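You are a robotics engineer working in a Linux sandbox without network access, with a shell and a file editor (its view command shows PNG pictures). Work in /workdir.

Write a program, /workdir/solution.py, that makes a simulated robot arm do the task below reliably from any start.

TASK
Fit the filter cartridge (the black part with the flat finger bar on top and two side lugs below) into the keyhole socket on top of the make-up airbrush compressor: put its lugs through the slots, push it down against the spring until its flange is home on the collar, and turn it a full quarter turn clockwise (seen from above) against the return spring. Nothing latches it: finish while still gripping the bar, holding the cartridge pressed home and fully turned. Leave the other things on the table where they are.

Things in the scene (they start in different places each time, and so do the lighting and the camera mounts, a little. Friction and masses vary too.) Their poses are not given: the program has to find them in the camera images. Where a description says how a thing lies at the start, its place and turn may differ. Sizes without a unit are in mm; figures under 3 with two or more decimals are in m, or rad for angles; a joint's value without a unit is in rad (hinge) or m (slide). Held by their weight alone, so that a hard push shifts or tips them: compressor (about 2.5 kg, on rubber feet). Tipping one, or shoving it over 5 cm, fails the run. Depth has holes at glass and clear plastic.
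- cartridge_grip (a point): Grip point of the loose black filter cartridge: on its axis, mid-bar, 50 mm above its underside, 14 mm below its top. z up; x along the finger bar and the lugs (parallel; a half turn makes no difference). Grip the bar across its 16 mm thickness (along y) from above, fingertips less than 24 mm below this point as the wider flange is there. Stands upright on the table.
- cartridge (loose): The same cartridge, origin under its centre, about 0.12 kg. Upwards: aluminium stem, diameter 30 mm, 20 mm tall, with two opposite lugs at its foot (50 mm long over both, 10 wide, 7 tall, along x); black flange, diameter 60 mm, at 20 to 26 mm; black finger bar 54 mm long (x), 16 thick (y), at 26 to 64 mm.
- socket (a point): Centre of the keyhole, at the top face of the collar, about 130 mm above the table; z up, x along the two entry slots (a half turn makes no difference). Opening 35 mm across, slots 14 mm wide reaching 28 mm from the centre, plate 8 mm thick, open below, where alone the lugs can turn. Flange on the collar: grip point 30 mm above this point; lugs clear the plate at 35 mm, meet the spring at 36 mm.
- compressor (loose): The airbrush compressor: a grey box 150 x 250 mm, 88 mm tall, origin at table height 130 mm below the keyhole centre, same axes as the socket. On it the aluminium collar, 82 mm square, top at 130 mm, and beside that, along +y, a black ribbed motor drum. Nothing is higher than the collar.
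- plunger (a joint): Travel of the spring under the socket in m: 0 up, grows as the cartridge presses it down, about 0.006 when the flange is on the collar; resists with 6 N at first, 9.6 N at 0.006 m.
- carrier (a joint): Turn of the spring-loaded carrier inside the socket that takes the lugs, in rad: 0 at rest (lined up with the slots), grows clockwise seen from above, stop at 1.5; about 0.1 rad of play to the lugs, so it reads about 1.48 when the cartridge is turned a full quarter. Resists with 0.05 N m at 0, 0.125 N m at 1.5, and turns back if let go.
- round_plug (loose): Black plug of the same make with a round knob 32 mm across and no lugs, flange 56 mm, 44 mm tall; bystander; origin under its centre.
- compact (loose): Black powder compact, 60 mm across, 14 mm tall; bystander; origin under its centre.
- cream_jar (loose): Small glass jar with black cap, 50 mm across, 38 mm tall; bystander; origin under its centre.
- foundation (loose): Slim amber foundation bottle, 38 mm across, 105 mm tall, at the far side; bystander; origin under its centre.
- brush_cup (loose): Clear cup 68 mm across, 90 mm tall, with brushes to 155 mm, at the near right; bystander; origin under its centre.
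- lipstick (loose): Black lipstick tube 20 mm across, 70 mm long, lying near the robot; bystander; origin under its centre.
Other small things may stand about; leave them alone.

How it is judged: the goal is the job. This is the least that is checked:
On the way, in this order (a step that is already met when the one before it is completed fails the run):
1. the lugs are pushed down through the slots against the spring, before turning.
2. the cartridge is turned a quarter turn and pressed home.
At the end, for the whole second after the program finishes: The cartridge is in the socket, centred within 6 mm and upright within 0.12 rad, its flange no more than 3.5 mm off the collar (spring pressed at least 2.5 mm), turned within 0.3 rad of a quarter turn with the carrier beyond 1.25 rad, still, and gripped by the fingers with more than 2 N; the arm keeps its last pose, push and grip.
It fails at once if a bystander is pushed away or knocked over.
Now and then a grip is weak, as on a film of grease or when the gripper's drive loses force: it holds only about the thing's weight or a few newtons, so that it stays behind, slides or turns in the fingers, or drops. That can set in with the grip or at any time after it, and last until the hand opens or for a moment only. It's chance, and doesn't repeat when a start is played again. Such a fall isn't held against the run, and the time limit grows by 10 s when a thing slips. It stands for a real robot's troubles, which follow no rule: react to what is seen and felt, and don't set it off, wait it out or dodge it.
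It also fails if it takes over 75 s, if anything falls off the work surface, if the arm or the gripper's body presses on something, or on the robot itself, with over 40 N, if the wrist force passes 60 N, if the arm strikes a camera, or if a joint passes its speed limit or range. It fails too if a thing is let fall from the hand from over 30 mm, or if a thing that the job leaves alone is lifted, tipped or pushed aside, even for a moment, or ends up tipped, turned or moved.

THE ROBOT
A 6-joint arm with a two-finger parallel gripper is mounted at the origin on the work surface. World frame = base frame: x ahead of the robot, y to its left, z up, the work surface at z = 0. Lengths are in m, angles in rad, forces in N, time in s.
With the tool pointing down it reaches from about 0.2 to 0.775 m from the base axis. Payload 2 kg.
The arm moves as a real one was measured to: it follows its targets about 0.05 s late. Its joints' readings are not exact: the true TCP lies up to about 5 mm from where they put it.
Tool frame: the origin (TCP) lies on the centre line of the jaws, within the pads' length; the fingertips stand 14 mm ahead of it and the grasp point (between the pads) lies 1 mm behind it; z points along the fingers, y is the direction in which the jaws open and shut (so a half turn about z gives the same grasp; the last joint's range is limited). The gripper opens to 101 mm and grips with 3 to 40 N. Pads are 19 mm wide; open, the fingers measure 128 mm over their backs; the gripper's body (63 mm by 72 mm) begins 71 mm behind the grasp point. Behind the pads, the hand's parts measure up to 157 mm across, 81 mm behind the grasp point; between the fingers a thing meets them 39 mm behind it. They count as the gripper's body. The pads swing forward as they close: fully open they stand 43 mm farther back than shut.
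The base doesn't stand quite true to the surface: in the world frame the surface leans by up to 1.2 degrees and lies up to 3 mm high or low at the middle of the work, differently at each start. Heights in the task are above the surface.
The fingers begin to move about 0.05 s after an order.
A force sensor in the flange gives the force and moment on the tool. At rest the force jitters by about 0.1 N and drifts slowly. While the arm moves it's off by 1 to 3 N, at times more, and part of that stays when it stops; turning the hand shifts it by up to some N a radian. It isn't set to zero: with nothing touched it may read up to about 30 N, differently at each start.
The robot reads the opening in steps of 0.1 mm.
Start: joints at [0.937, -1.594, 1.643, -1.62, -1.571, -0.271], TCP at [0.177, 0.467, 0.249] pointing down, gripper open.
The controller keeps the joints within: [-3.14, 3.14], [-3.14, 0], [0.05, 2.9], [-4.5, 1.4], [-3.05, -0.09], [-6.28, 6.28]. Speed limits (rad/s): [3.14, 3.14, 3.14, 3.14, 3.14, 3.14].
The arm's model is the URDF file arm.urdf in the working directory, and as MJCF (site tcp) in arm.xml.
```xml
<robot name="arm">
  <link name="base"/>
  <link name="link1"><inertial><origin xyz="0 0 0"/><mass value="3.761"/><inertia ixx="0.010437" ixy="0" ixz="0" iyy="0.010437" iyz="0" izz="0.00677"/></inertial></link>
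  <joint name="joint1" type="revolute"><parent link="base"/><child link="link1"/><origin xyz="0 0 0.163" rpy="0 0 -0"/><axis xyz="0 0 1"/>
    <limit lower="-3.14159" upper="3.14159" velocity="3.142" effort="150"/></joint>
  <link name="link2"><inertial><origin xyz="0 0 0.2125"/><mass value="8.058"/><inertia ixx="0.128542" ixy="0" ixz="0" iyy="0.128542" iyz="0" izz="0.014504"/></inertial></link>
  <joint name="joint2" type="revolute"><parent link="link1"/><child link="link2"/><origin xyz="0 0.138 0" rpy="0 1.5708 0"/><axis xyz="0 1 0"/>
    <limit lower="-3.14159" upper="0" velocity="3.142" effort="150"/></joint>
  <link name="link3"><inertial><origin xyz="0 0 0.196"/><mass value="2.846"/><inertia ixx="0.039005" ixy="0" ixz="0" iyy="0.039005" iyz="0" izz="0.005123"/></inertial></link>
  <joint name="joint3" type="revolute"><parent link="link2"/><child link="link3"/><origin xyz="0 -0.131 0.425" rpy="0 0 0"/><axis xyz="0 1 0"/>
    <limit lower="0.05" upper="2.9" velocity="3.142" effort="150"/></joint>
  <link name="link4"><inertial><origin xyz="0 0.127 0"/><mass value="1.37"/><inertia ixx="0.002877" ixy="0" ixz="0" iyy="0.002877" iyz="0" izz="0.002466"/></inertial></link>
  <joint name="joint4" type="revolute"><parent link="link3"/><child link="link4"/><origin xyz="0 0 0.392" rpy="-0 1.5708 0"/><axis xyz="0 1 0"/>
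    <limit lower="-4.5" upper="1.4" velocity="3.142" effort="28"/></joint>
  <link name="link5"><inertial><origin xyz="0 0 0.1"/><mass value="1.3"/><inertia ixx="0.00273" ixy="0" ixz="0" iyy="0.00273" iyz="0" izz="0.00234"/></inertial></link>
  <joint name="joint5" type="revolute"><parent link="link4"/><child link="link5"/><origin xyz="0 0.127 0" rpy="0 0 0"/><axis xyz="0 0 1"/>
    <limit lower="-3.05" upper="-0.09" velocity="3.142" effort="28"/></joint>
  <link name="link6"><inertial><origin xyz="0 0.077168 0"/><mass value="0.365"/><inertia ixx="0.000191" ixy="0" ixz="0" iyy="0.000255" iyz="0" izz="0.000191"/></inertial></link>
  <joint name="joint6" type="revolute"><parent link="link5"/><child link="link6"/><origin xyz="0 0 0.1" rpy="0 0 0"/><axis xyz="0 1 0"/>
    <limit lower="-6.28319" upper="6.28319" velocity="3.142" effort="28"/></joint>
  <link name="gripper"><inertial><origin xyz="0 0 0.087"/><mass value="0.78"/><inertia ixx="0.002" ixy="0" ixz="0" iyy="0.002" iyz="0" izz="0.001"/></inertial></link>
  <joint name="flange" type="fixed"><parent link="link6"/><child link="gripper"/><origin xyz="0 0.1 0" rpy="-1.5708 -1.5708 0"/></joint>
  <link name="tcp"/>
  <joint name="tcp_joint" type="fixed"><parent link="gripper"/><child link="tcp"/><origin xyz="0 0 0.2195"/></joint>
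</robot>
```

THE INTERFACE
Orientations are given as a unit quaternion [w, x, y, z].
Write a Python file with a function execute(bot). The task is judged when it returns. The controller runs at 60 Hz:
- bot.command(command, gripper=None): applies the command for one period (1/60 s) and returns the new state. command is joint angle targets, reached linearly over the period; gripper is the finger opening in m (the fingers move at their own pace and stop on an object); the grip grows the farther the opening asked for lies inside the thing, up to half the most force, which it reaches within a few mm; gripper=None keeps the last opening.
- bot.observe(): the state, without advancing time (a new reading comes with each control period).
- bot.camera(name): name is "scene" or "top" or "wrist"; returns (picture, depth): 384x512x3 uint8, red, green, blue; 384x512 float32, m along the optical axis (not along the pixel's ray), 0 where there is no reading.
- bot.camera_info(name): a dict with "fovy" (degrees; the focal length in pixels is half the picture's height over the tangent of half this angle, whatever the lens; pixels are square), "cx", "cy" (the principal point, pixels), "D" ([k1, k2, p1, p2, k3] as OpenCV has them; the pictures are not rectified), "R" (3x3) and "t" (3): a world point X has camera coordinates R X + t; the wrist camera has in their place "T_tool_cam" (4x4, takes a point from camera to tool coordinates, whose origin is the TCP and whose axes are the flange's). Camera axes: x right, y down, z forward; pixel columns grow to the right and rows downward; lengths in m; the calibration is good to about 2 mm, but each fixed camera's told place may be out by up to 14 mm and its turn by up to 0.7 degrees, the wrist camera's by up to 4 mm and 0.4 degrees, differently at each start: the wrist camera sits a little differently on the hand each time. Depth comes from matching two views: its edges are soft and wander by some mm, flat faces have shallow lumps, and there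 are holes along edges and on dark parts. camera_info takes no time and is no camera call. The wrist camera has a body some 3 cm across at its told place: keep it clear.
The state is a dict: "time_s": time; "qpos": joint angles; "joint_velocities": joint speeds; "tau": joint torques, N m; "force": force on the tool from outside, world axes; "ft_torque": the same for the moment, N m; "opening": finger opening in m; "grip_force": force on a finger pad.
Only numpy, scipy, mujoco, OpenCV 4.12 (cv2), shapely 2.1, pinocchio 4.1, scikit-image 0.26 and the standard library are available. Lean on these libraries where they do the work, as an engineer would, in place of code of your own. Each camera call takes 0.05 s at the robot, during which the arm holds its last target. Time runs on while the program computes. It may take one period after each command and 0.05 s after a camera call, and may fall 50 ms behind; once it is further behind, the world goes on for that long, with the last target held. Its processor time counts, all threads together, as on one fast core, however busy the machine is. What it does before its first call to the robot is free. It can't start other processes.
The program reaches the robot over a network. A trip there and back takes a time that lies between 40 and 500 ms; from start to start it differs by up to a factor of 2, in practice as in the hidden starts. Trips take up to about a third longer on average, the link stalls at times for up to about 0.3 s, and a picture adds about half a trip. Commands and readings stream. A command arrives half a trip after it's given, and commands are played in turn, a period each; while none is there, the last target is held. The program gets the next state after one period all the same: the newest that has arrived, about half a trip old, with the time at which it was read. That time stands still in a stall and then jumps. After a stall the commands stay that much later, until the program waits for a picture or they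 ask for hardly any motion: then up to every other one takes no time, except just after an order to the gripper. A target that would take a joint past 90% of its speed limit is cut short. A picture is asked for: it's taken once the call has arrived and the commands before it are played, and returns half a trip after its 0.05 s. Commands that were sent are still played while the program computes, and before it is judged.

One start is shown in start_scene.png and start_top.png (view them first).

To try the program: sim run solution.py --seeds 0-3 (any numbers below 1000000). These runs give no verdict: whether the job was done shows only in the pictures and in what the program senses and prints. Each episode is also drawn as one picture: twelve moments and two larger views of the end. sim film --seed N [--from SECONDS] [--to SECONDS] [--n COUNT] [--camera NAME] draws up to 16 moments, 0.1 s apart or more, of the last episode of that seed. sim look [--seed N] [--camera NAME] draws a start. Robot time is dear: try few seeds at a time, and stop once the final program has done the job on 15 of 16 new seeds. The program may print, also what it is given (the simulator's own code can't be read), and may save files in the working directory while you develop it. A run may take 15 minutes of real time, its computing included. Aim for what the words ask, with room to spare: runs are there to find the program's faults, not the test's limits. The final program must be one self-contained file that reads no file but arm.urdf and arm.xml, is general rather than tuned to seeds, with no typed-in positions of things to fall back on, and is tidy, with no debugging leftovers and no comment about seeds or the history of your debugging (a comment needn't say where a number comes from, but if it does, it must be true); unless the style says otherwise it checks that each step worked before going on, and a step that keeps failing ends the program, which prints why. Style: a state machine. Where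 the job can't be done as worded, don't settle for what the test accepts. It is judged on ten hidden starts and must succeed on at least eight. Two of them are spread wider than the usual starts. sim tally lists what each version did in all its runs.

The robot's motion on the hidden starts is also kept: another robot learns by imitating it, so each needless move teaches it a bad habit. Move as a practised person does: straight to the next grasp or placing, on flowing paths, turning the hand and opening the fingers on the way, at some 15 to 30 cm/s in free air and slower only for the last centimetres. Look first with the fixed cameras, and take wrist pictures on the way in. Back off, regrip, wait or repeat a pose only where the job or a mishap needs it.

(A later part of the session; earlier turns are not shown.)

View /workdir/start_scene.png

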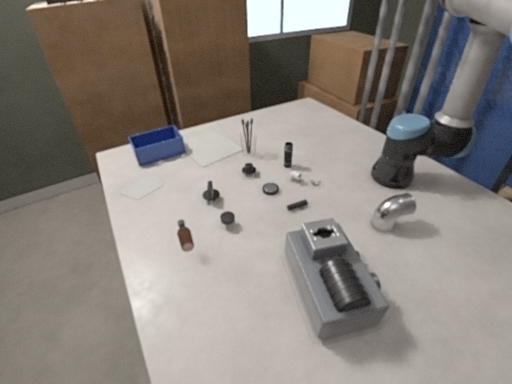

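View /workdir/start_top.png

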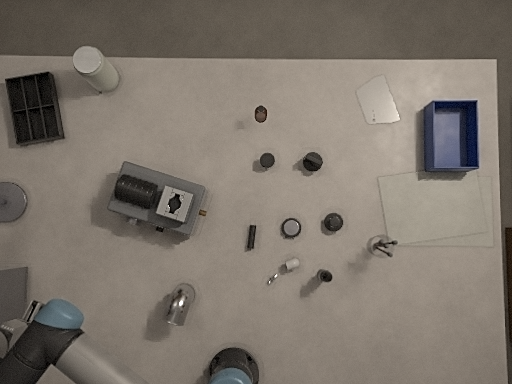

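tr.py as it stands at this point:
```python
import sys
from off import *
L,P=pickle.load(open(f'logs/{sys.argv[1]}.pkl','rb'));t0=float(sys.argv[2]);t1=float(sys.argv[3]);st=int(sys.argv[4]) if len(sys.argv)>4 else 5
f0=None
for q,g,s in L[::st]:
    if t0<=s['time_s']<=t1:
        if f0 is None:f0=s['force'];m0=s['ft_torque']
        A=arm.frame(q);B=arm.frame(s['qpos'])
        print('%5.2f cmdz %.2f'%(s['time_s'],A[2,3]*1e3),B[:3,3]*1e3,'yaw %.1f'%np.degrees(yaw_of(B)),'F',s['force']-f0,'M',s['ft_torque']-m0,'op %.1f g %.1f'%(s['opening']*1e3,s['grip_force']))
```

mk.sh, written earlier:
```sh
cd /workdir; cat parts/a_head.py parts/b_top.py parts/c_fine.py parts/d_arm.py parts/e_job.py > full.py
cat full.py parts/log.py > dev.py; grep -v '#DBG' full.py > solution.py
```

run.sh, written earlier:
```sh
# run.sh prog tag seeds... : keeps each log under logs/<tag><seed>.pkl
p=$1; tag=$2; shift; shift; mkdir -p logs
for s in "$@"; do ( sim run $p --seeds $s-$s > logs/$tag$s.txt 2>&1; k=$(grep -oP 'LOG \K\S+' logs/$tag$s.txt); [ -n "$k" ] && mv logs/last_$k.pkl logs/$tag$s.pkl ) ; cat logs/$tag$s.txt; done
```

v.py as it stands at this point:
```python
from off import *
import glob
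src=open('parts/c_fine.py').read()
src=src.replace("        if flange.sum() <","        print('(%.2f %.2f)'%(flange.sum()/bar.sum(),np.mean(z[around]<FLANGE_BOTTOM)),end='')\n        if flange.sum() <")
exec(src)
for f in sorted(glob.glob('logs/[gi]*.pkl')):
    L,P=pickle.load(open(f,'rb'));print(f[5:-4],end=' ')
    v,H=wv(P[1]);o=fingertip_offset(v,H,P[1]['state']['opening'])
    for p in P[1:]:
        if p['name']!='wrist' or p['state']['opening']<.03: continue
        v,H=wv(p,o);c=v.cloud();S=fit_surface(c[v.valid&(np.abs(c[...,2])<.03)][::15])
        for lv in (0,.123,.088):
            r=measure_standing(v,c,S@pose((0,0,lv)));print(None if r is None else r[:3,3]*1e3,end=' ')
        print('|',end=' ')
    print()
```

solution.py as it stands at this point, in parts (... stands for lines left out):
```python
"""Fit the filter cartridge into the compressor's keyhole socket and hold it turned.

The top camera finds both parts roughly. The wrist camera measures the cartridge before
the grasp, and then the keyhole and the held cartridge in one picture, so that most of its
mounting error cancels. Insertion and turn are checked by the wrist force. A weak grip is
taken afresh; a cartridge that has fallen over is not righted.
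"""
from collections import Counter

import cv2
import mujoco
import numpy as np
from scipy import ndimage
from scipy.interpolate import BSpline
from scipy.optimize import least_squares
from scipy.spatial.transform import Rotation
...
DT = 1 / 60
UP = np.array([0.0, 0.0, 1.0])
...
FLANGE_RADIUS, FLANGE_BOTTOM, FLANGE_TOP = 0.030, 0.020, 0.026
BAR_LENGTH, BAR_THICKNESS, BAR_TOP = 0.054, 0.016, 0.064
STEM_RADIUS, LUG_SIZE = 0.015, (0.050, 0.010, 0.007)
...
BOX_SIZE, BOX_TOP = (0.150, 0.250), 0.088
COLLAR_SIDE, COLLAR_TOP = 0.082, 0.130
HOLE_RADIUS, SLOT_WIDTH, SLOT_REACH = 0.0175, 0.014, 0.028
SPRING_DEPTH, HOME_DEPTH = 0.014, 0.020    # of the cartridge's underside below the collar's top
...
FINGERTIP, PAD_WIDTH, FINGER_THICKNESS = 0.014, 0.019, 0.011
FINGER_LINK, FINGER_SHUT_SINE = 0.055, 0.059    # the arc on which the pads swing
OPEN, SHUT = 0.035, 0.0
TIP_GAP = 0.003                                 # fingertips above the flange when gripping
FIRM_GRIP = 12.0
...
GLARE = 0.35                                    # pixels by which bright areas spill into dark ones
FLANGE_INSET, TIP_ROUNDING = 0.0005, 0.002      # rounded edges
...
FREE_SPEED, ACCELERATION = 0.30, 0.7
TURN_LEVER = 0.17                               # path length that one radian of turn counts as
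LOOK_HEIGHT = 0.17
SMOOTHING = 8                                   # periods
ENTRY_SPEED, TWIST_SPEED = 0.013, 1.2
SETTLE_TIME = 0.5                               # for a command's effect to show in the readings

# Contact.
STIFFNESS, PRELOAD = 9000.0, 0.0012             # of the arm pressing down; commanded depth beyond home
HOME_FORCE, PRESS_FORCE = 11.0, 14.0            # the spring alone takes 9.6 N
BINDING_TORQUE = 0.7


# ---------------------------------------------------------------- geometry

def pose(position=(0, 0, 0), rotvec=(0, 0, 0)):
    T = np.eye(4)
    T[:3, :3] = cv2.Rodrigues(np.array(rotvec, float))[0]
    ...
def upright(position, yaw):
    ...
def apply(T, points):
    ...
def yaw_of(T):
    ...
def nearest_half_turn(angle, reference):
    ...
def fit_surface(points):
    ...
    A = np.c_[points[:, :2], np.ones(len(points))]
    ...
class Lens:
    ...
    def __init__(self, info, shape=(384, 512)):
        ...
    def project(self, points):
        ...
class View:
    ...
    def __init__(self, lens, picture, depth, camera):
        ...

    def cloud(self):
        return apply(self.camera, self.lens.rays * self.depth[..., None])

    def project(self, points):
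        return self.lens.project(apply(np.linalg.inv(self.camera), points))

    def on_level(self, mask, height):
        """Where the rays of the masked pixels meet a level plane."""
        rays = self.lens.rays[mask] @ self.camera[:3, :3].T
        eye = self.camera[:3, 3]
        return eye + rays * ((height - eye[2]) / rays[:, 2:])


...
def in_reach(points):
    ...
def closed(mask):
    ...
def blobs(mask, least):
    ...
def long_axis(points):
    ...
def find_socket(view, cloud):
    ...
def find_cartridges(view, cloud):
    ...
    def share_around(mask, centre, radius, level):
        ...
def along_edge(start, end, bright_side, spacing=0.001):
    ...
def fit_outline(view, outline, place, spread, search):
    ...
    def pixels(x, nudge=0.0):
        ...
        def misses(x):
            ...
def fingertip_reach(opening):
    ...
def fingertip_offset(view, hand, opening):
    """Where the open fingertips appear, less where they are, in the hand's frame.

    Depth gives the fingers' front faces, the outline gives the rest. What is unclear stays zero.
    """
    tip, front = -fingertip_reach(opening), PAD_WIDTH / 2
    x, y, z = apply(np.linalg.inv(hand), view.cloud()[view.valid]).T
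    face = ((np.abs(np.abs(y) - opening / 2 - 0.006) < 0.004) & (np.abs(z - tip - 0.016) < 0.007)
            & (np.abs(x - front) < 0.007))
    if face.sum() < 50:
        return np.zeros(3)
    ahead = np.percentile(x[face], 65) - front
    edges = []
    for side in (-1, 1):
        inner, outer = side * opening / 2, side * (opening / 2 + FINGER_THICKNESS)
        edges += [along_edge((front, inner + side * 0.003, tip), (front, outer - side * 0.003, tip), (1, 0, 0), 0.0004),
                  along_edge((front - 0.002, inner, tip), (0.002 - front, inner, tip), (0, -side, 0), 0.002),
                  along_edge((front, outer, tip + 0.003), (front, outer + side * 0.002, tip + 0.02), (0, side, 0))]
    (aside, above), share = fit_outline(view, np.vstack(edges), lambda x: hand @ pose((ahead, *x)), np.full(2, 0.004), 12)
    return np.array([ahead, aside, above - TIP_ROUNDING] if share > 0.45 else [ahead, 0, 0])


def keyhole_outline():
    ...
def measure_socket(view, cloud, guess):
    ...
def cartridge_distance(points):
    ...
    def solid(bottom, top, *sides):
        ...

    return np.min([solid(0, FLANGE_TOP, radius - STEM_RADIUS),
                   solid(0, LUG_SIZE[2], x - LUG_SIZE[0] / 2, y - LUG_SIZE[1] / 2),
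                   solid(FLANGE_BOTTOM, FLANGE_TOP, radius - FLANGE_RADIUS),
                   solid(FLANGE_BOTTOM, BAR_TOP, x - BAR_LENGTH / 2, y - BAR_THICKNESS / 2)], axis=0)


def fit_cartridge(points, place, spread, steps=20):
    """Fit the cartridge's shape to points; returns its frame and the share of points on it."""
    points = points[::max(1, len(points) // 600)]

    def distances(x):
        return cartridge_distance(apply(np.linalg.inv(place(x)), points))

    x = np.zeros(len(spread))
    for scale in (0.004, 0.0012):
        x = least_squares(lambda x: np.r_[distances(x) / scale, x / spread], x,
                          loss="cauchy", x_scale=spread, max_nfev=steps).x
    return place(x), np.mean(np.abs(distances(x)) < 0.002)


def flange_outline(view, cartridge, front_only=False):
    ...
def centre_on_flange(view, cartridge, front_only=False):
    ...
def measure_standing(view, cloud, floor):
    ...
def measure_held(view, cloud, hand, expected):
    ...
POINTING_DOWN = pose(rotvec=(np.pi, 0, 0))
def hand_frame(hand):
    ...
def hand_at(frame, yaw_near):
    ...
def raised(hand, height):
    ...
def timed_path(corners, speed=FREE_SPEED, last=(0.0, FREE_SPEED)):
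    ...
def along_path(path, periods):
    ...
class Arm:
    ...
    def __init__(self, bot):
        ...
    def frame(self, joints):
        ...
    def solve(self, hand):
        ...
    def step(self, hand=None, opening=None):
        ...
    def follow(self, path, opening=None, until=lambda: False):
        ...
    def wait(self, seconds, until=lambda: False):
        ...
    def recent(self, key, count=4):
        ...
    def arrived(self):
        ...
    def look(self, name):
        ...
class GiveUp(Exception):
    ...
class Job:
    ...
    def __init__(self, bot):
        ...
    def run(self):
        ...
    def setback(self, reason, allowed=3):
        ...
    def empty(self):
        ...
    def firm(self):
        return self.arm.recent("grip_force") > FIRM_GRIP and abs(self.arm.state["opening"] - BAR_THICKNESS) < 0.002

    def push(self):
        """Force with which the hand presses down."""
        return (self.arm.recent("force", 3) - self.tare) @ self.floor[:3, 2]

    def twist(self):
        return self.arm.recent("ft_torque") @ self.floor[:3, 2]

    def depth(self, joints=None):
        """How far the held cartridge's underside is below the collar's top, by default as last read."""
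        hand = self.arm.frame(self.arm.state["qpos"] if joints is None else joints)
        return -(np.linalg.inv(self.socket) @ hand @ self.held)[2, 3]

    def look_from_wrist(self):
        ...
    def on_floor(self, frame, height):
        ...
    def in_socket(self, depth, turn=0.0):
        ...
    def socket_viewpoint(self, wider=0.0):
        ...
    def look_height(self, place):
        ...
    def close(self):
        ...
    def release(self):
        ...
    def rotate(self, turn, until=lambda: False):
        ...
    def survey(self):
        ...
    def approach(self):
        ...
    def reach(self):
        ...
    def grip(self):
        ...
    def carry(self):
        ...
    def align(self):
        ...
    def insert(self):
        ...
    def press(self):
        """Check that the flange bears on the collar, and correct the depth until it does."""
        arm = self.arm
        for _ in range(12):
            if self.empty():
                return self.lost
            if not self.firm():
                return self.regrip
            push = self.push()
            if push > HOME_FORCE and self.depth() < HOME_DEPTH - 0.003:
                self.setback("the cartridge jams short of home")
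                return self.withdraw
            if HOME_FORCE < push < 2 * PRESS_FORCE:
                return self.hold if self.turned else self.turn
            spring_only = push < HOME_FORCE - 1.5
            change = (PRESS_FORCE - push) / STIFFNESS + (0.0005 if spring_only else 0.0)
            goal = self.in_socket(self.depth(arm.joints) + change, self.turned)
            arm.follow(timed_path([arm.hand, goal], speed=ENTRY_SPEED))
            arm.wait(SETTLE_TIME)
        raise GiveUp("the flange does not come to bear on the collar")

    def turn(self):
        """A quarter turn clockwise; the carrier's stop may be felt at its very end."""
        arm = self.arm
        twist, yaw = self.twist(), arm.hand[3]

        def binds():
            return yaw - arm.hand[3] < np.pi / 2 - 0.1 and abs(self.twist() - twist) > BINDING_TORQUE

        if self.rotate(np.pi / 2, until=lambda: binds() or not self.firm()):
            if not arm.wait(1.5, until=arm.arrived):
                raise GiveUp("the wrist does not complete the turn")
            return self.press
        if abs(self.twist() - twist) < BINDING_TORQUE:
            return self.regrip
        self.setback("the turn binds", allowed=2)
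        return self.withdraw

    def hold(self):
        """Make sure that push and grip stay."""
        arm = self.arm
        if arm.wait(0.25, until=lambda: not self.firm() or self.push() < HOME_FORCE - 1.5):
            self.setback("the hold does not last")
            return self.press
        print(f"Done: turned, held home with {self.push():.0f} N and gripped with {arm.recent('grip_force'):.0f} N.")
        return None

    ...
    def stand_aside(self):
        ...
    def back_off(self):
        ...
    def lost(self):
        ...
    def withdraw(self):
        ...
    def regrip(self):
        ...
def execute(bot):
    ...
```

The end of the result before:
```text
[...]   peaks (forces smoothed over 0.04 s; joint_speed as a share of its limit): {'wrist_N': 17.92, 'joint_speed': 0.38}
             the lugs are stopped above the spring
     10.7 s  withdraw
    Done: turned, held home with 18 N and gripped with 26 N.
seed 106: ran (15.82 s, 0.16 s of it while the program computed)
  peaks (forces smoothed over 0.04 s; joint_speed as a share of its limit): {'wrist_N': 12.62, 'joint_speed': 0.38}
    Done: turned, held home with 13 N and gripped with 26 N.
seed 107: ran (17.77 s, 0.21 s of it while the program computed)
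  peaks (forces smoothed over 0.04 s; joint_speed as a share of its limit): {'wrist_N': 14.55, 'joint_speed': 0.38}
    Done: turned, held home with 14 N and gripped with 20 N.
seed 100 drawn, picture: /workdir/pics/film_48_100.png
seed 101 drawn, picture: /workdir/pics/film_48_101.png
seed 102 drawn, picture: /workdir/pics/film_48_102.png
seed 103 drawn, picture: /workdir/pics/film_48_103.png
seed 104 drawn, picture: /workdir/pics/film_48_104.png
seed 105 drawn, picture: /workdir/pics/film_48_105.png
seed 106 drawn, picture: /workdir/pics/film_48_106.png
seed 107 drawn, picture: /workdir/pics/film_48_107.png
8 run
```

```bash
cd /workdir; sed -n '/seed 101: /,/seed 102: /p' r1.txt; bash run.sh dev.py k 101 105 | grep -v -E 'LOG|1 run'; python tr.py k101 11.5 15.5 6
```

View /workdir/pics/film_48_101.png

```text
seed 101: ran (31.53 s, 0.38 s of it while the program computed)
  peaks (forces smoothed over 0.04 s; joint_speed as a share of its limit): {'wrist_N': 13.19, 'joint_speed': 0.38}
  printed:
      0.0 s  survey
      0.4 s  approach
      4.6 s  reach
      5.8 s  grip
      6.4 s  carry
      8.3 s  align
      8.8 s  insert
     12.3 s  press
     12.3 s  turn
             the turn binds
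     13.8 s  withdraw
     16.2 s  align
     16.7 s  insert
     20.1 s  press
     20.1 s  turn
             the turn binds
     21.7 s  withdraw
     24.2 s  align
     24.7 s  insert
     28.1 s  press
     28.1 s  turn
    Giving up: the turn binds (3 times).
seed 102: ran (16.04 s, 0.2 s of it while the program computed)
seed 101: ran (31.7 s, 0.41 s of it while the program computed)
  peaks (forces smoothed over 0.04 s; joint_speed as a share of its limit): {'wrist_N': 13.88, 'joint_speed': 0.38}
  printed:
      0.0 s  survey
      0.4 s  approach
       cart [ 557.2 -268.2    1.4]
      4.6 s  reach
      5.8 s  grip
      6.4 s  carry
      8.3 s  align
       socket [575.7  49.3 129.9] held [  0.2   0.4 -41.9] 0.3303636454283793
      8.8 s  insert
     12.3 s  press
     12.3 s  turn
             the turn binds
     13.8 s  withdraw
     16.2 s  align
       socket [575.7  49.6 130. ] held [  0.2   0.3 -41.9] 0.17646517731703337
     16.7 s  insert
     20.1 s  press
     20.1 s  turn
             the turn binds
     21.7 s  withdraw
     24.2 s  align
       socket [575.7  49.7 129.9] held [  0.2   0.3 -41.9] 0.24489150695695028
     24.7 s  insert
     28.1 s  press
     28.1 s  turn
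    Giving up: the turn binds (3 times).
seed 101 drawn, picture: /workdir/pics/film_49_101.png
seed 105: ran (16.01 s, 0.22 s of it while the program computed)
  peaks (forces smoothed over 0.04 s; joint_speed as a share of its limit): {'wrist_N': 17.33, 'joint_speed': 0.38}
  printed:
      0.0 s  survey
      0.3 s  approach
       cart [ 420.1 -115.4    5.2]
      3.7 s  reach
      4.9 s  grip
      5.4 s  carry
      7.7 s  align
       socket [505.  243.8 134.9] held [ -0.1  -0.1 -40.8] 0.37048590831745426
      8.2 s  insert
     11.7 s  press
     11.7 s  turn
     13.9 s  press
     13.9 s  hold
    Done: turned, held home with 17 N and gripped with 16 N.
seed 105 drawn, picture: /workdir/pics/film_50_105.png
11.53 cmdz 153.63 [575.34  49.98 158.29] yaw 4.5 F [0. 0. 0.] M [0. 0. 0.] op 15.6 g 17.7
11.58 cmdz 152.71 [575.38  49.97 157.68] yaw 4.5 F [-1.14  0.17  4.61] M [-0.02  0.3   0.01] op 15.6 g 18.3
11.74 cmdz 151.69 [575.64  49.93 156.08] yaw 4.5 F [-1.54 -0.09  6.02] M [ 0.03  0.34 -0.02] op 15.6 g 18.5
11.81 cmdz 151.09 [575.68  49.92 155.27] yaw 4.5 F [-1.4   0.21  6.77] M [ 0.02  0.36 -0.  ] op 15.6 g 18.5
11.93 cmdz 150.78 [575.74  49.9  153.77] yaw 4.5 F [-1.65  0.61  7.56] M [0.02 0.41 0.  ] op 15.6 g 18.6
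12.04 cmdz 150.52 [575.8   49.89 152.86] yaw 4.5 F [-1.25  0.62  7.81] M [0.03 0.45 0.01] op 15.6 g 18.7
12.14 cmdz 150.48 [575.82  49.89 151.99] yaw 4.5 F [-1.83  0.76  8.06] M [ 0.03  0.5  -0.  ] op 15.6 g 18.8
12.22 cmdz 150.48 [575.89  49.87 151.68] yaw 4.5 F [-1.94  0.72 10.36] M [0.04 0.62 0.02] op 15.6 g 19.1
12.31 cmdz 150.47 [575.98  49.86 151.63] yaw 4.5 F [-2.    0.43 11.62] M [0.04 0.72 0.  ] op 15.6 g 19.3
12.43 cmdz 150.47 [576.08  49.84 151.57] yaw 4.5 F [-2.42  0.52 13.62] M [0.05 0.83 0.  ] op 15.6 g 19.6
12.52 cmdz 150.47 [576.08  49.84 151.58] yaw 4.5 F [-2.24  0.28 13.4 ] M [0.05 0.8  0.01] op 15.6 g 19.5
12.64 cmdz 150.48 [576.08  49.84 151.58] yaw 4.5 F [-2.46  0.44 13.26] M [0.06 0.79 0.01] op 15.6 g 19.5
12.71 cmdz 150.48 [576.09  49.85 151.58] yaw 4.4 F [-2.35  0.51 13.18] M [0.07 0.65 0.05] op 15.6 g 19.4
12.78 cmdz 150.48 [576.18  49.88 151.58] yaw 3.7 F [-0.46  1.31 12.39] M [0.17 0.22 0.09] op 15.6 g 19.3
12.93 cmdz 150.48 [576.29  49.83 151.58] yaw -1.2 F [-0.38 -0.44 11.31] M [0.02 0.08 0.13] op 15.6 g 19.2
13.03 cmdz 150.48 [576.31  49.76 151.58] yaw -5.7 F [ 0.36  0.67 12.  ] M [0.01 0.13 0.23] op 15.6 g 19.2
13.13 cmdz 150.48 [576.32  49.67 151.57] yaw -13.0 F [-0.03 -1.47 11.96] M [-0.01  0.2   0.34] op 15.6 g 19.3
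13.23 cmdz 150.48 [576.33  49.59 151.57] yaw -19.8 F [ 0.24 -1.68 12.24] M [-0.06  0.24  0.45] op 15.6 g 19.3
13.32 cmdz 150.48 [576.34  49.52 151.58] yaw -26.1 F [ 0.42 -1.73 12.09] M [-0.09  0.33  0.55] op 15.6 g 19.3
13.43 cmdz 150.48 [576.33  49.43 151.57] yaw -33.6 F [ 0.29 -2.72 13.05] M [-0.11  0.38  0.67] op 15.6 g 19.3
13.53 cmdz 150.48 [576.32  49.36 151.57] yaw -39.9 F [-0.53 -4.08 13.62] M [-0.15  0.45  0.76] op 15.6 g 19.3
13.62 cmdz 150.48 [576.3   49.29 151.57] yaw -46.2 F [-0.13 -3.58 13.37] M [-0.16  0.53  0.88] op 15.6 g 19.4
13.73 cmdz 150.48 [576.26  49.21 151.58] yaw -54.2 F [-0.97 -4.54 12.77] M [-0.15  0.6   0.99] op 15.6 g 19.4
13.84 cmdz 150.48 [576.23  49.15 151.58] yaw -59.5 F [-1.03 -4.98 13.51] M [-0.16  0.68  1.11] op 15.6 g 19.4
13.93 cmdz 150.48 [576.19  49.1  151.57] yaw -65.0 F [-1.46 -4.6  13.26] M [-0.16  0.74  1.19] op 15.6 g 19.4
14.00 cmdz 150.48 [576.16  49.08 151.57] yaw -67.9 F [-1.04 -5.19 12.56] M [-0.15  0.79  1.24] op 15.6 g 19.4
14.12 cmdz 150.48 [576.15  49.06 151.58] yaw -70.3 F [-1.66 -5.04 13.57] M [-0.15  0.8   1.24] op 15.6 g 19.4
14.23 cmdz 150.48 [576.13  49.06 151.57] yaw -70.2 F [-2.02 -4.82 13.44] M [-0.16  0.85  1.19] op 15.6 g 19.5
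14.33 cmdz 150.48 [576.15  49.08 151.58] yaw -68.6 F [-1.62 -5.69 13.35] M [-0.16  0.82  1.15] op 15.6 g 19.5
14.43 cmdz 150.48 [576.17  49.13 151.58] yaw -64.6 F [-1.06 -4.82 13.36] M [-0.13  0.78  1.07] op 15.6 g 19.5
14.53 cmdz 150.48 [576.21  49.18 151.58] yaw -58.7 F [-0.84 -4.13 12.83] M [-0.12  0.68  1.02] op 15.6 g 19.5
14.62 cmdz 150.48 [576.25  49.23 151.58] yaw -53.0 F [-1.47 -3.93 13.66] M [-0.13  0.61  0.9 ] op 15.6 g 19.4
14.71 cmdz 150.48 [576.28  49.29 151.57] yaw -46.7 F [-1.69 -3.61 13.05] M [-0.11  0.51  0.81] op 15.6 g 19.4
14.82 cmdz 150.48 [576.31  49.37 151.58] yaw -38.7 F [-0.57 -2.06 12.68] M [-0.12  0.41  0.67] op 15.6 g 19.4
14.94 cmdz 150.47 [576.34  49.46 151.58] yaw -30.6 F [ 0.83 -0.64 11.95] M [-0.05  0.33  0.56] op 15.6 g 19.3
15.03 cmdz 150.47 [576.34  49.52 151.58] yaw -24.9 F [ 0.53 -1.45 11.71] M [-0.06  0.26  0.45] op 15.6 g 19.3
15.12 cmdz 150.47 [576.34  49.6  151.58] yaw -18.0 F [ 1.23 -0.91 12.02] M [-0.04  0.17  0.34] op 15.6 g 19.3
15.23 cmdz 150.47 [576.33  49.68 151.58] yaw -10.6 F [-0.12 -0.49 10.78] M [0.02 0.1  0.23] op 15.6 g 19.3
15.33 cmdz 150.47 [576.32  49.75 151.58] yaw -4.0 F [ 0.12  0.58 11.21] M [0.05 0.03 0.14] op 15.6 g 19.2
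15.42 cmdz 151.47 [576.3   49.78 151.58] yaw 0.3 F [ 0.86  0.24 10.98] M [-0.1  -0.11  0.05] op 15.6 g 19.3
```

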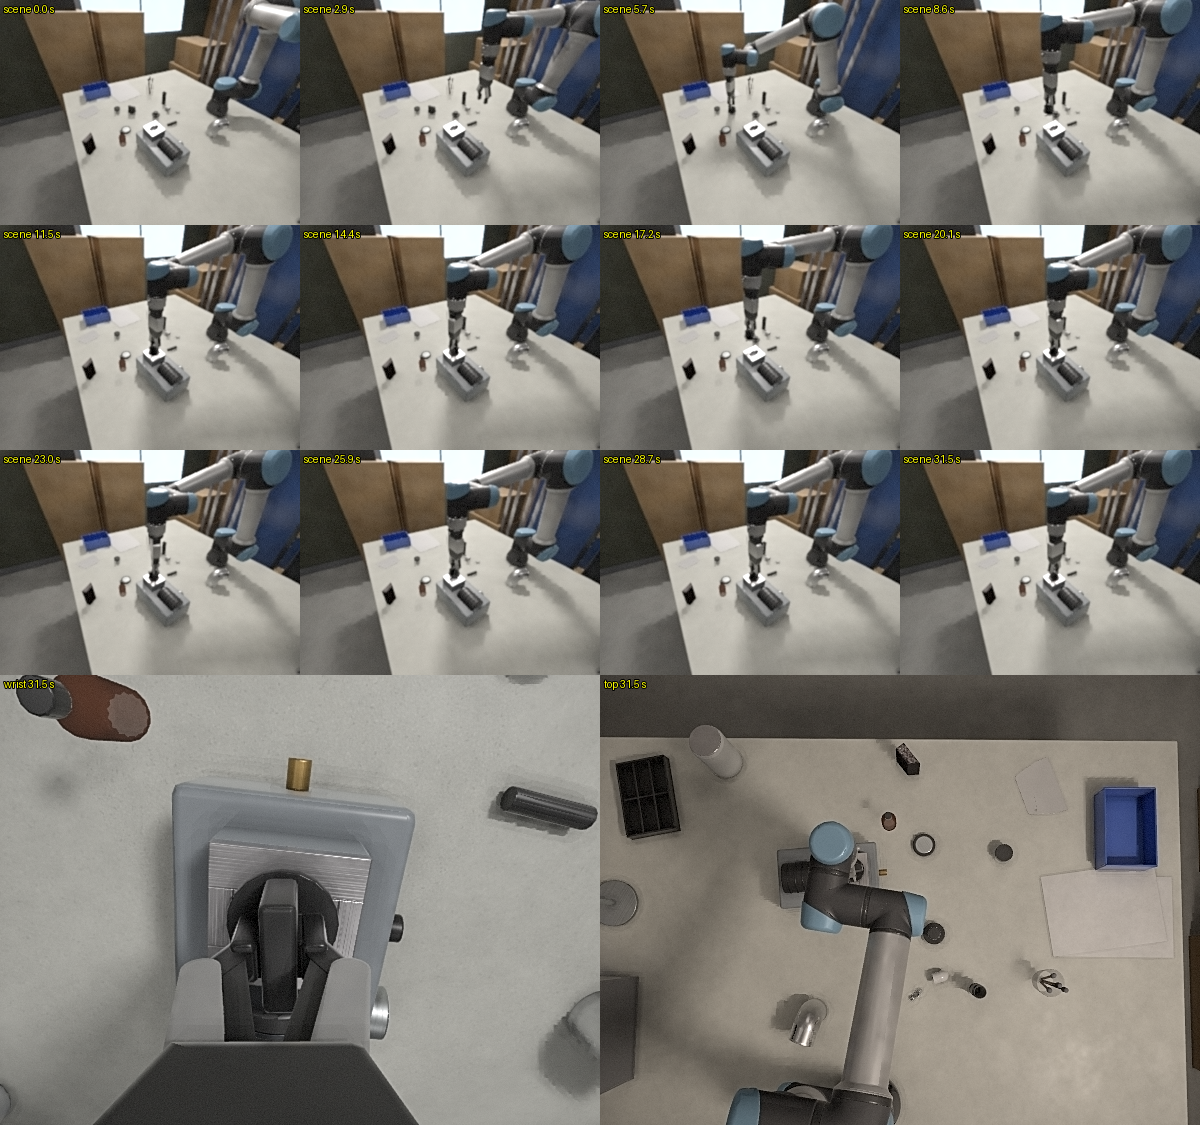

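```bash
cd /workdir; python - <<'E'
s=open('parts/e_job.py').read()
a=s.index("    def twist(self)");b=s.index("    def depth(self")
s=s[:a]+s[b:]
a=s.index("    def turn(self)");b=s.index("    def hold(self")
s=s[:a]+'''    def turn(self):
        """A quarter turn clockwise. A bar that stays behind prises the jaws apart."""
        arm = self.arm
        if self.rotate(np.pi / 2, until=lambda: not self.firm()):
            if not arm.wait(1.5, until=arm.arrived):
                raise GiveUp("the wrist does not complete the turn")
            return self.press
        if min(state["grip_force"] for state in arm.history[-30:]) <= FIRM_GRIP:
            return self.regrip
        self.setback("the turn binds", allowed=2)
        return self.withdraw

'''+s[b:]
s=s.replace("            if HOME_FORCE < push < 2 * PRESS_FORCE:\n","            # Turning shifts the force reading, so a high one is no reason to ease off afterwards.\n            if push > HOME_FORCE and (self.turned or push < 2 * PRESS_FORCE):\n")
open('parts/e_job.py','w').write(s)
s=open('parts/a_head.py').read()
s=s.replace("BINDING_TORQUE = 0.7\n","")
a=s.index("\n    def on_level");s=s[:a]+"\n"
s=s.replace("Insertion and turn are checked by the wrist force. A weak grip is\ntaken afresh; a cartridge that has fallen over is not righted.","The wrist force checks the insertion and the jaws check the turn.\nA weak grip is taken afresh; a cartridge that has fallen over is not righted.")
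open('parts/a_head.py','w').write(s)
s=open('parts/c_fine.py').read()
s=s.replace(", steps=20)",")").replace("max_nfev=steps","max_nfev=20")
s=s.replace("pose((ahead, *x)), np.full(2, 0.004), 12)","pose((ahead, *x)),\n                                        np.full(2, 0.004), 12)")
open('parts/c_fine.py','w').write(s)
E
bash mk.sh; python tr.py k105 5 16 25 | cut -c1-6,60-; grep -n -E 'twist|DBG|on_level' solution.py
sim run solution.py --seeds 101-101 > r2.txt;  sim run solution.py --seeds 200-207 >> r2.txt; grep -v -E 'printed|drawn|s  (survey|approach|reach|grip|carry|align|insert|press|turn|hold)$' r2.txt
```

```text
 5.11 . 0.] M [0. 0. 0.] op 35.0 g 0.0
 5.50 9 -0.99  2.62] M [ 0.01 -0.07 -0.01] op 15.7 g 17.5
 5.94 92 -0.74 -2.11] M [-0.03  0.01 -0.02] op 15.7 g 17.2
 6.34 -1.73 -1.14] M [-0.12  0.03 -0.02] op 15.7 g 17.3
 6.73  -1.16  0.93] M [0.01 0.06 0.02] op 15.7 g 17.3
 7.18  -4.99  0.42] M [-0.1   0.15  0.09] op 15.7 g 17.3
 7.61  -5.01 -0.11] M [0.11 0.16 0.16] op 15.7 g 17.3
 8.62   -5.54 -0.74] M [0.01 0.19 0.18] op 15.7 g 17.3
 9.04  -6.68 -0.28] M [-0.04  0.2   0.17] op 15.7 g 17.2
 9.45  -4.68 -0.84] M [0.01 0.21 0.15] op 15.7 g 17.2
 9.88  -5.43 -0.2 ] M [0.01 0.2  0.15] op 15.7 g 17.2
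10.26  -5.34 -0.25] M [-0.    0.21  0.16] op 15.7 g 17.2
10.70  -5.13 -0.28] M [-0.01  0.18  0.16] op 15.7 g 17.2
11.09  -5.31  5.89] M [-0.09  0.54  0.16] op 15.7 g 17.9
11.54  -5.9   8.16] M [-0.16  0.78  0.16] op 15.7 g 18.2
11.91  -6.25 14.56] M [-0.26  1.08  0.16] op 15.7 g 19.0
12.35  -5.94 11.86] M [-0.23  0.21  0.21] op 15.7 g 17.1
12.78  -7.74 12.94] M [-1.49  0.22  0.21] op 15.7 g 16.2
13.20  -7.66 15.66] M [-1.84  1.23  0.2 ] op 15.7 g 16.3
13.63 -4.7  17.25] M [-1.31  1.79  0.17] op 15.7 g 16.3
14.05 -3.02 16.58] M [-1.05  2.15  0.25] op 15.7 g 16.4
seed 101: ran (16.07 s, 0.16 s of it while the program computed)
  peaks (forces smoothed over 0.04 s; joint_speed as a share of its limit): {'wrist_N': 13.7, 'joint_speed': 0.38}
    Done: turned, held home with 14 N and gripped with 20 N.
1 run
seed 200: ran (21.31 s, 0.16 s of it while the program computed)
  peaks (forces smoothed over 0.04 s; joint_speed as a share of its limit): {'wrist_N': 17.52, 'joint_speed': 0.38}
      7.2 s  lost
             the cartridge slipped out of the fingers
    Done: turned, held home with 15 N and gripped with 19 N.
seed 201: ran (15.5 s, 0.16 s of it while the program computed)
  peaks (forces smoothed over 0.04 s; joint_speed as a share of its limit): {'wrist_N': 15.31, 'joint_speed': 0.45}
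    Done: turned, held home with 15 N and gripped with 19 N.
seed 202: ran (16.59 s, 0.14 s of it while the program computed)
  peaks (forces smoothed over 0.04 s; joint_speed as a share of its limit): {'wrist_N': 19.85, 'joint_speed': 0.38}
    Done: turned, held home with 19 N and gripped with 20 N.
seed 203: ran (15.87 s, 0.15 s of it while the program computed)
  peaks (forces smoothed over 0.04 s; joint_speed as a share of its limit): {'wrist_N': 16.96, 'joint_speed': 0.48}
    Done: turned, held home with 17 N and gripped with 24 N.
seed 204: ran (17.13 s, 0.08 s of it while the program computed)
  peaks (forces smoothed over 0.04 s; joint_speed as a share of its limit): {'wrist_N': 13.42, 'joint_speed': 0.38}
    Done: turned, held home with 13 N and gripped with 20 N.
seed 205: ran (17.15 s, 0.13 s of it while the program computed)
  peaks (forces smoothed over 0.04 s; joint_speed as a share of its limit): {'wrist_N': 21.3, 'joint_speed': 0.38}
    Done: turned, held home with 18 N and gripped with 21 N.
seed 206: ran (15.87 s, 0.14 s of it while the program computed)
  peaks (forces smoothed over 0.04 s; joint_speed as a share of its limit): {'wrist_N': 17.36, 'joint_speed': 0.38}
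    Done: turned, held home with 18 N and gripped with 20 N.
seed 207: ran (16.2 s, 0.14 s of it while the program computed)
  peaks (forces smoothed over 0.04 s; joint_speed as a share of its limit): {'wrist_N': 15.38, 'joint_speed': 0.38}
    Done: turned, held home with 15 N and gripped with 20 N.
8 run
```

```bash
cd /workdir; sim run solution.py --seeds 208-215 > r3.txt; grep -v -E 'printed|drawn|s  (survey|approach|reach|grip|carry|align|insert|press|turn|hold)$' r3.txt; sim tally solution.py
python - <<'E'
import re,cv2,numpy as np
fs=re.findall(r'seed 2\d\d drawn, picture: (\S+)',open('r2.txt').read()+open('r3.txt').read())
ims=[cv2.imread(f) for f in fs]
w=[cv2.resize(i[675:,:600],(480,360)) for i in ims];t=[cv2.resize(i[675:,600:],(480,360)) for i in ims]
for n,a in(('a',w),('b',t)): cv2.imwrite(n+'.png',np.vstack([np.hstack(a[k*4:k*4+4]) for k in range(4)]))
E
```

View /workdir/a.png

View /workdir/b.png

```text
seed 208: ran (16.0 s, 0.14 s of it while the program computed)
  peaks (forces smoothed over 0.04 s; joint_speed as a share of its limit): {'wrist_N': 14.04, 'joint_speed': 0.38}
    Done: turned, held home with 14 N and gripped with 22 N.
seed 209: ran (15.98 s, 0.2 s of it while the program computed)
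  peaks (forces smoothed over 0.04 s; joint_speed as a share of its limit): {'wrist_N': 15.92, 'joint_speed': 0.51}
    Done: turned, held home with 16 N and gripped with 21 N.
seed 210: ran (17.26 s, 0.21 s of it while the program computed)
  peaks (forces smoothed over 0.04 s; joint_speed as a share of its limit): {'wrist_N': 15.83, 'joint_speed': 0.38}
    Done: turned, held home with 15 N and gripped with 20 N.
seed 211: ran (18.17 s, 0.15 s of it while the program computed)
  peaks (forces smoothed over 0.04 s; joint_speed as a share of its limit): {'wrist_N': 22.94, 'joint_speed': 0.38}
    Done: turned, held home with 22 N and gripped with 21 N.
seed 212: ran (15.54 s, 0.15 s of it while the program computed)
  peaks (forces smoothed over 0.04 s; joint_speed as a share of its limit): {'wrist_N': 18.84, 'joint_speed': 0.38}
    Done: turned, held home with 19 N and gripped with 20 N.
seed 213: ran (16.17 s, 0.13 s of it while the program computed)
  peaks (forces smoothed over 0.04 s; joint_speed as a share of its limit): {'wrist_N': 23.11, 'joint_speed': 0.38}
    Done: turned, held home with 22 N and gripped with 19 N.
seed 214: ran (16.87 s, 0.21 s of it while the program computed)
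  peaks (forces smoothed over 0.04 s; joint_speed as a share of its limit): {'wrist_N': 19.66, 'joint_speed': 0.38}
    Done: turned, held home with 20 N and gripped with 20 N.
seed 215: ran (16.92 s, 0.19 s of it while the program computed)
  peaks (forces smoothed over 0.04 s; joint_speed as a share of its limit): {'wrist_N': 24.19, 'joint_speed': 0.38}
    Done: turned, held home with 24 N and gripped with 22 N.
8 run
versions 1-6: 31 runs
version 7, inj.py: 1 runs, on seeds 20; peak wrist force 4 N, highest fall 0 mm, largest shift of a thing to be left alone 0 mm
version 8, inj.py: 1 runs, on seeds 21; peak wrist force 18 N, highest fall 0 mm, largest shift of a thing to be left alone 0 mm
version 9, inj.py: 1 runs, on seeds 22; peak wrist force 36 N, highest fall 0 mm, largest shift of a thing to be left alone 0 mm
version 10, inj.py: 1 runs, on seeds 23; peak wrist force 18 N, highest fall 0 mm, largest shift of a thing to be left alone 0 mm
version 11, inj.py: 1 runs, on seeds 20; peak wrist force 17 N, highest fall 0 mm, largest shift of a thing to be left alone 0 mm
version 12, inj.py: 1 runs, on seeds 24; peak wrist force 19 N, highest fall 0 mm, largest shift of a thing to be left alone 0 mm
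version 13, inj.py: 1 runs, on seeds 25; peak wrist force 65 N, highest fall 113 mm, largest shift of a thing to be left alone 0 mm
version 14, inj.py: 1 runs, on seeds 26; peak wrist force 19 N, highest fall 0 mm, largest shift of a thing to be left alone 0 mm
version 15, inj.py: 1 runs, on seeds 25; peak wrist force 4 N, highest fall 90 mm, largest shift of a thing to be left alone 0 mm
version 16, solution.py: 8 runs, on seeds 100-107; peak wrist force 28 N, highest fall 0 mm, largest shift of a thing to be left alone 0 mm
version 17, dev.py: 2 runs, on seeds 101,105; peak wrist force 17 N, highest fall 0 mm, largest shift of a thing to be left alone 0 mm
version 18, solution.py as it stands: 17 runs, on seeds 101,200-215; peak wrist force 24 N, highest fall 0 mm, largest shift of a thing to be left alone 0 mm
```

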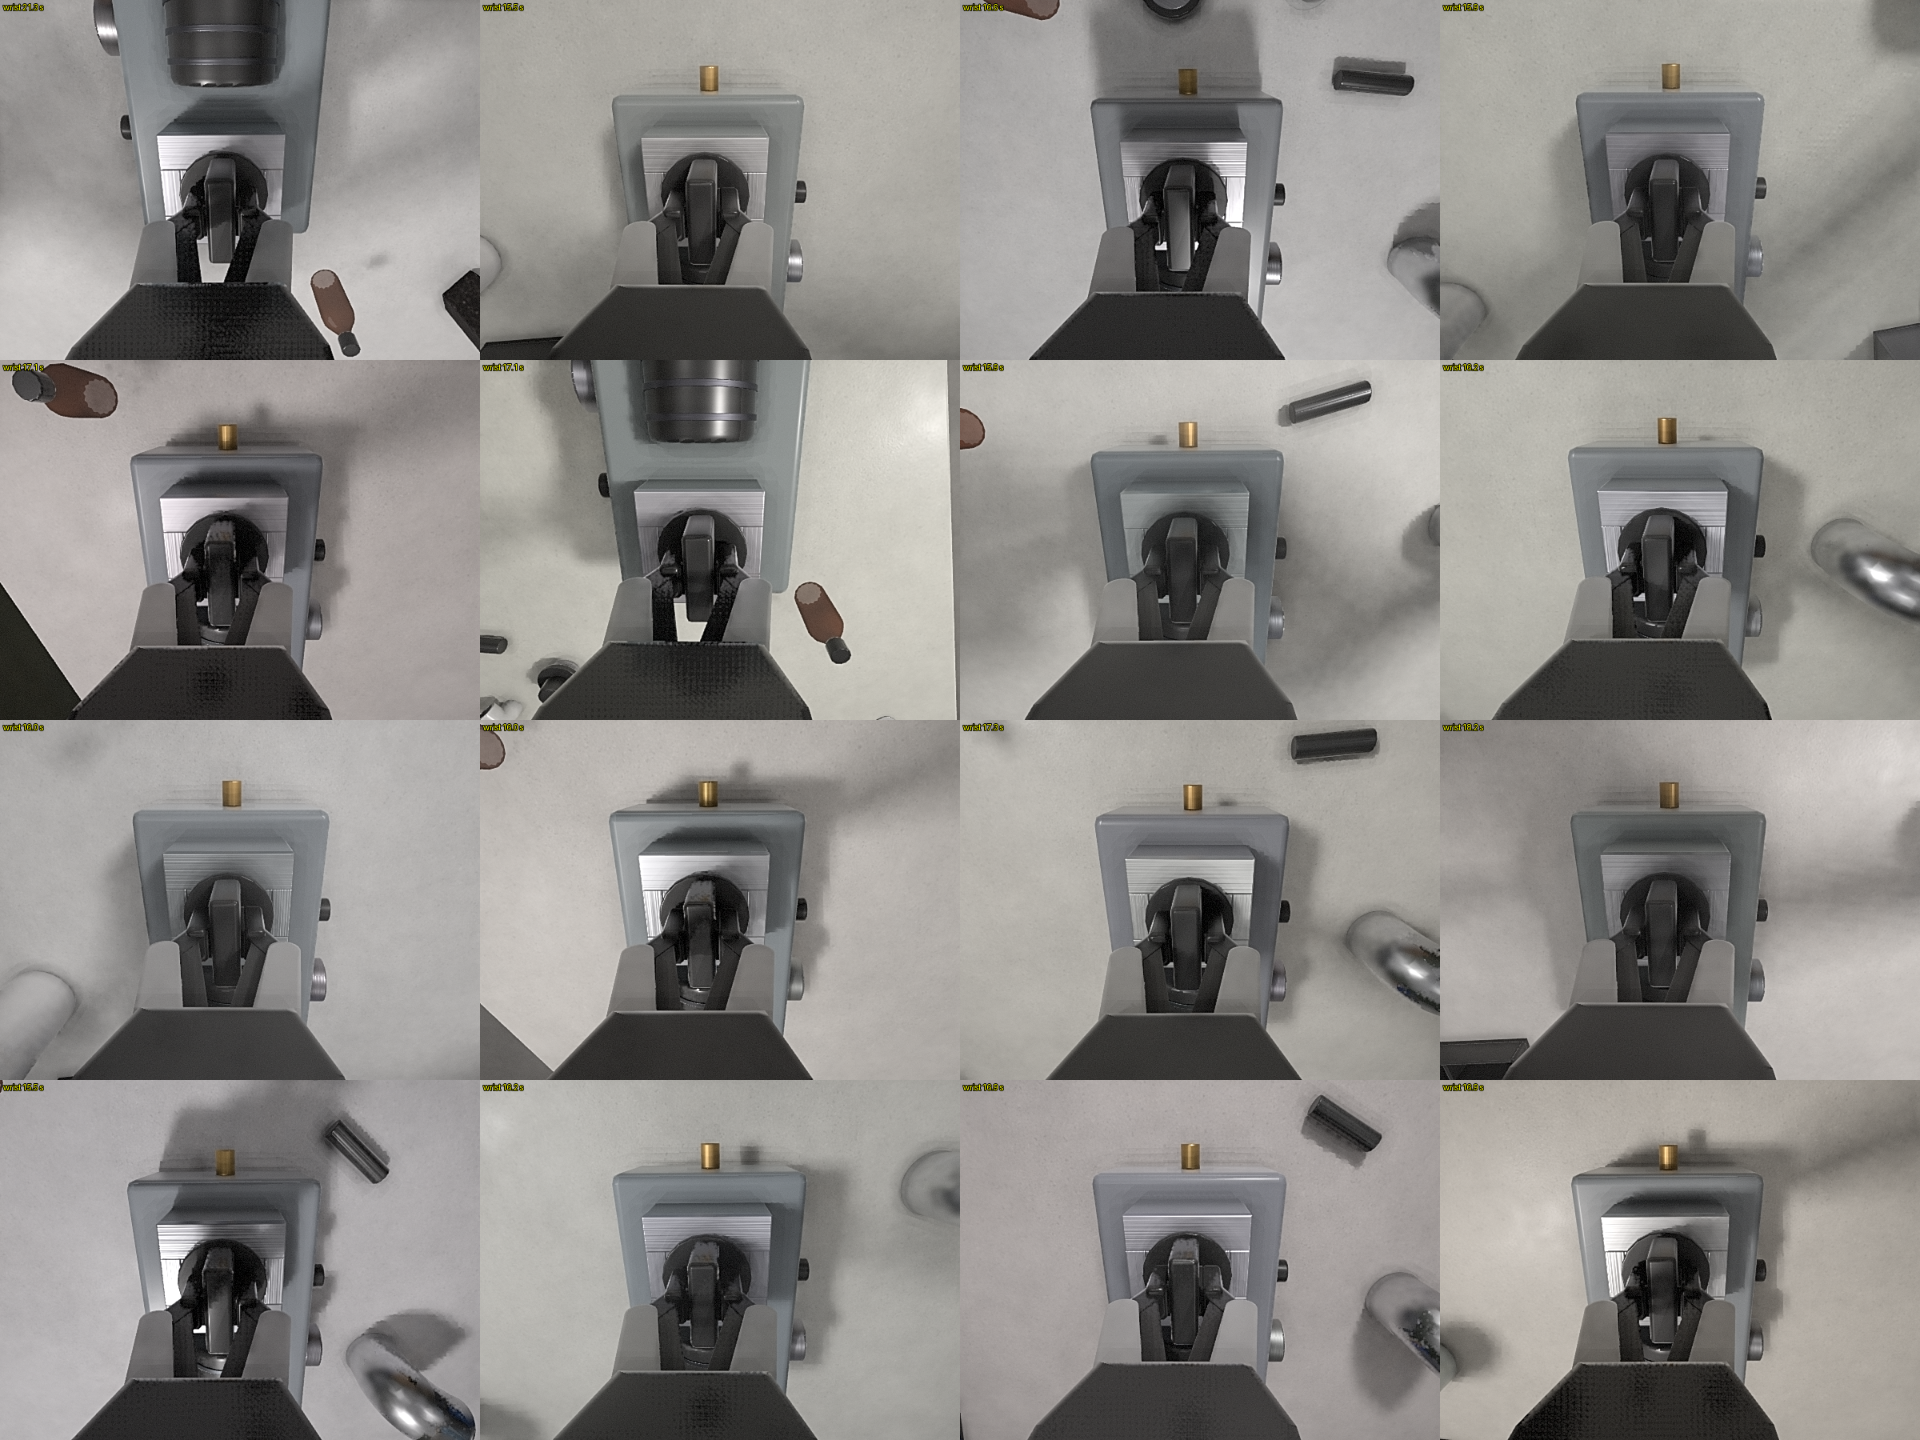

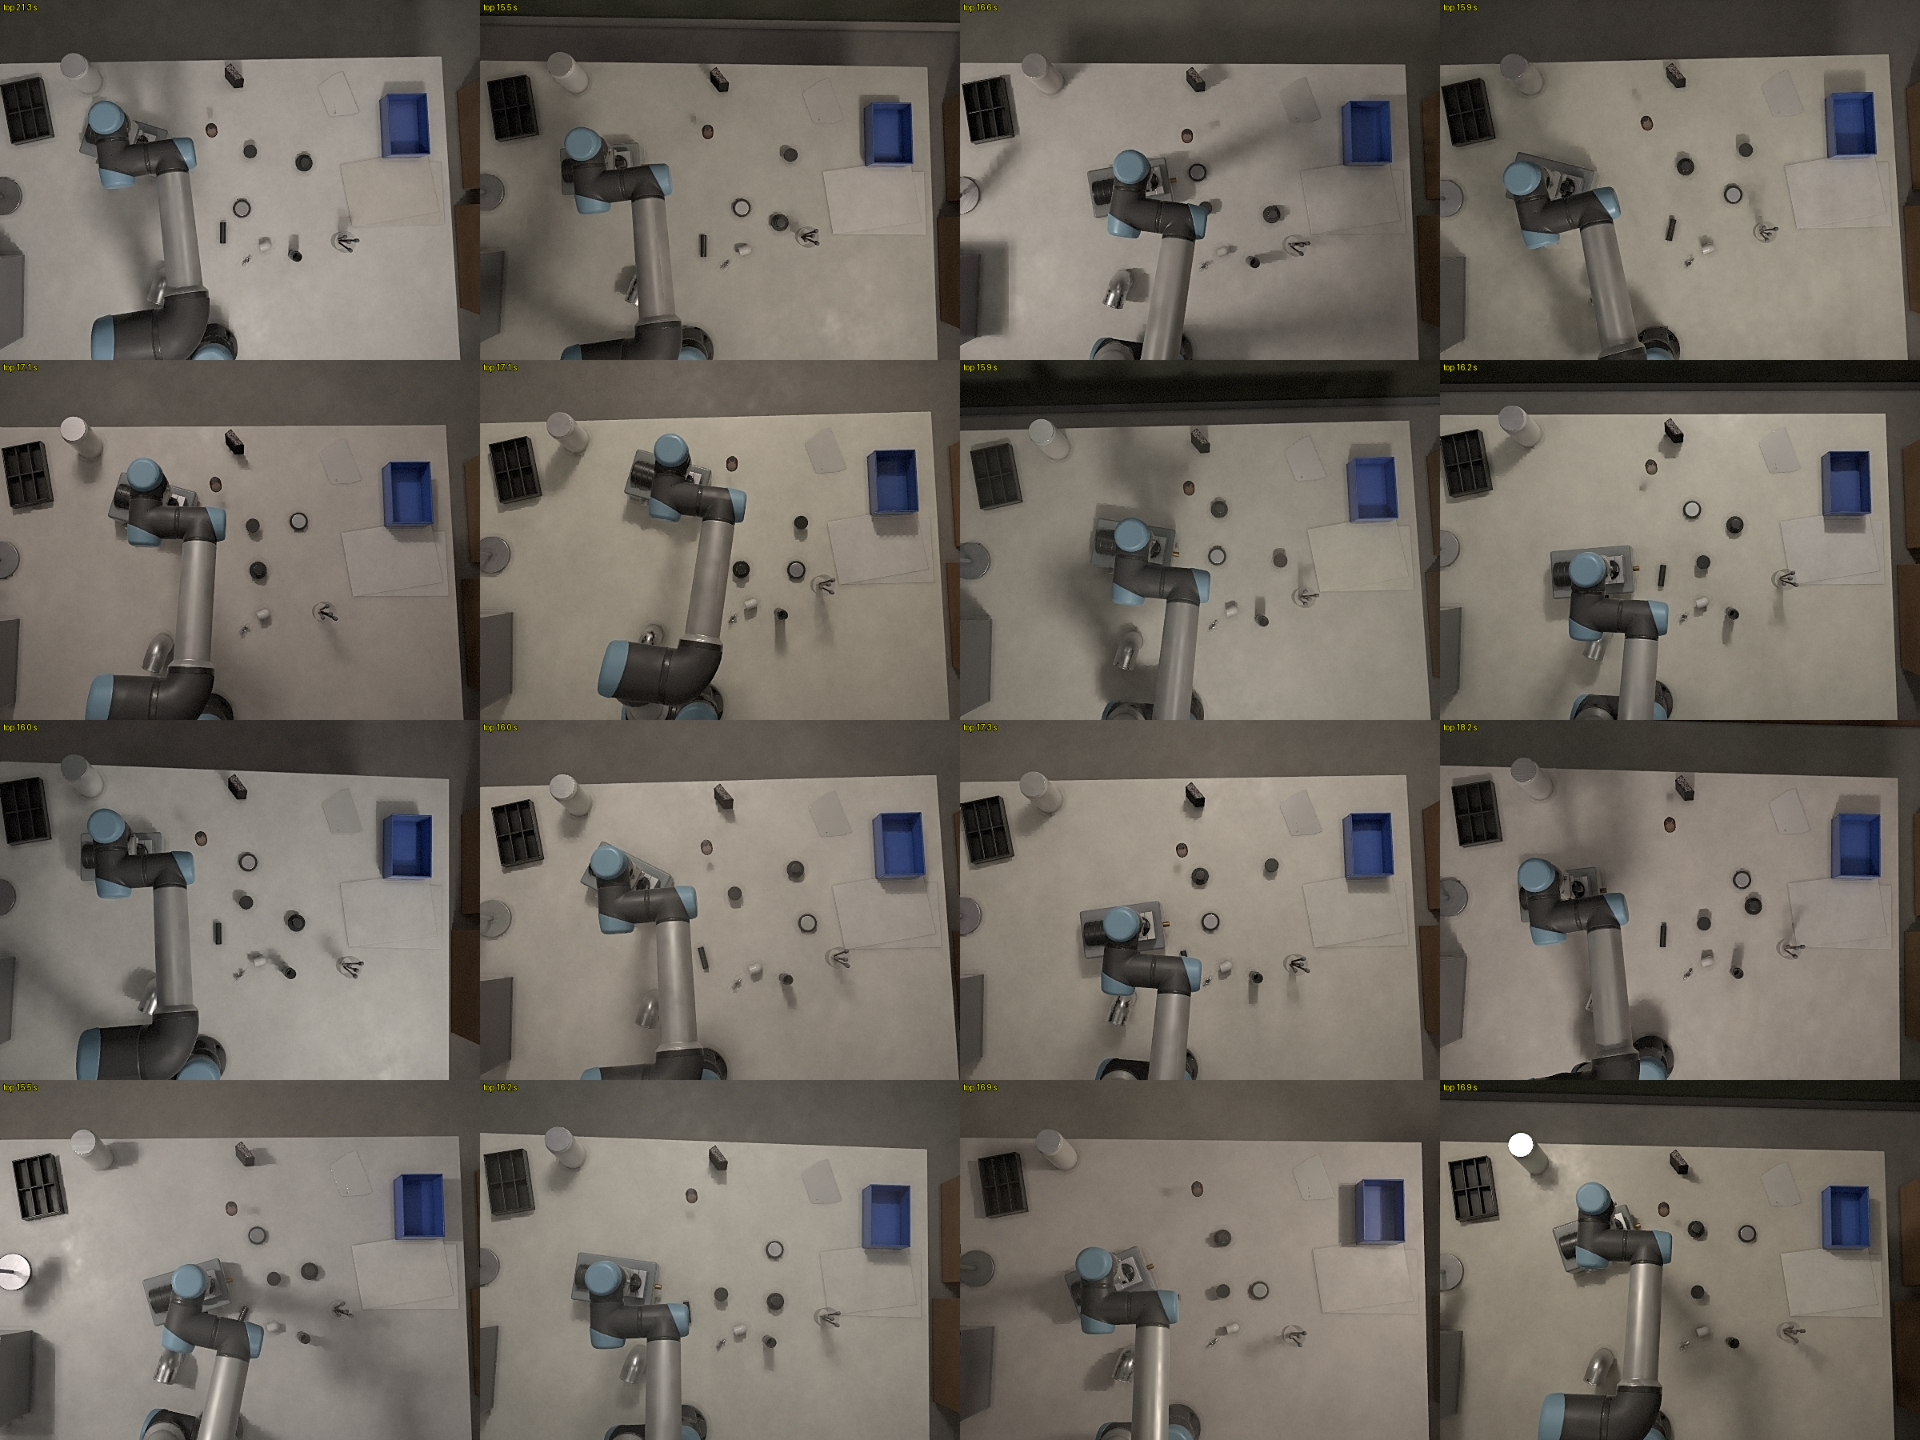

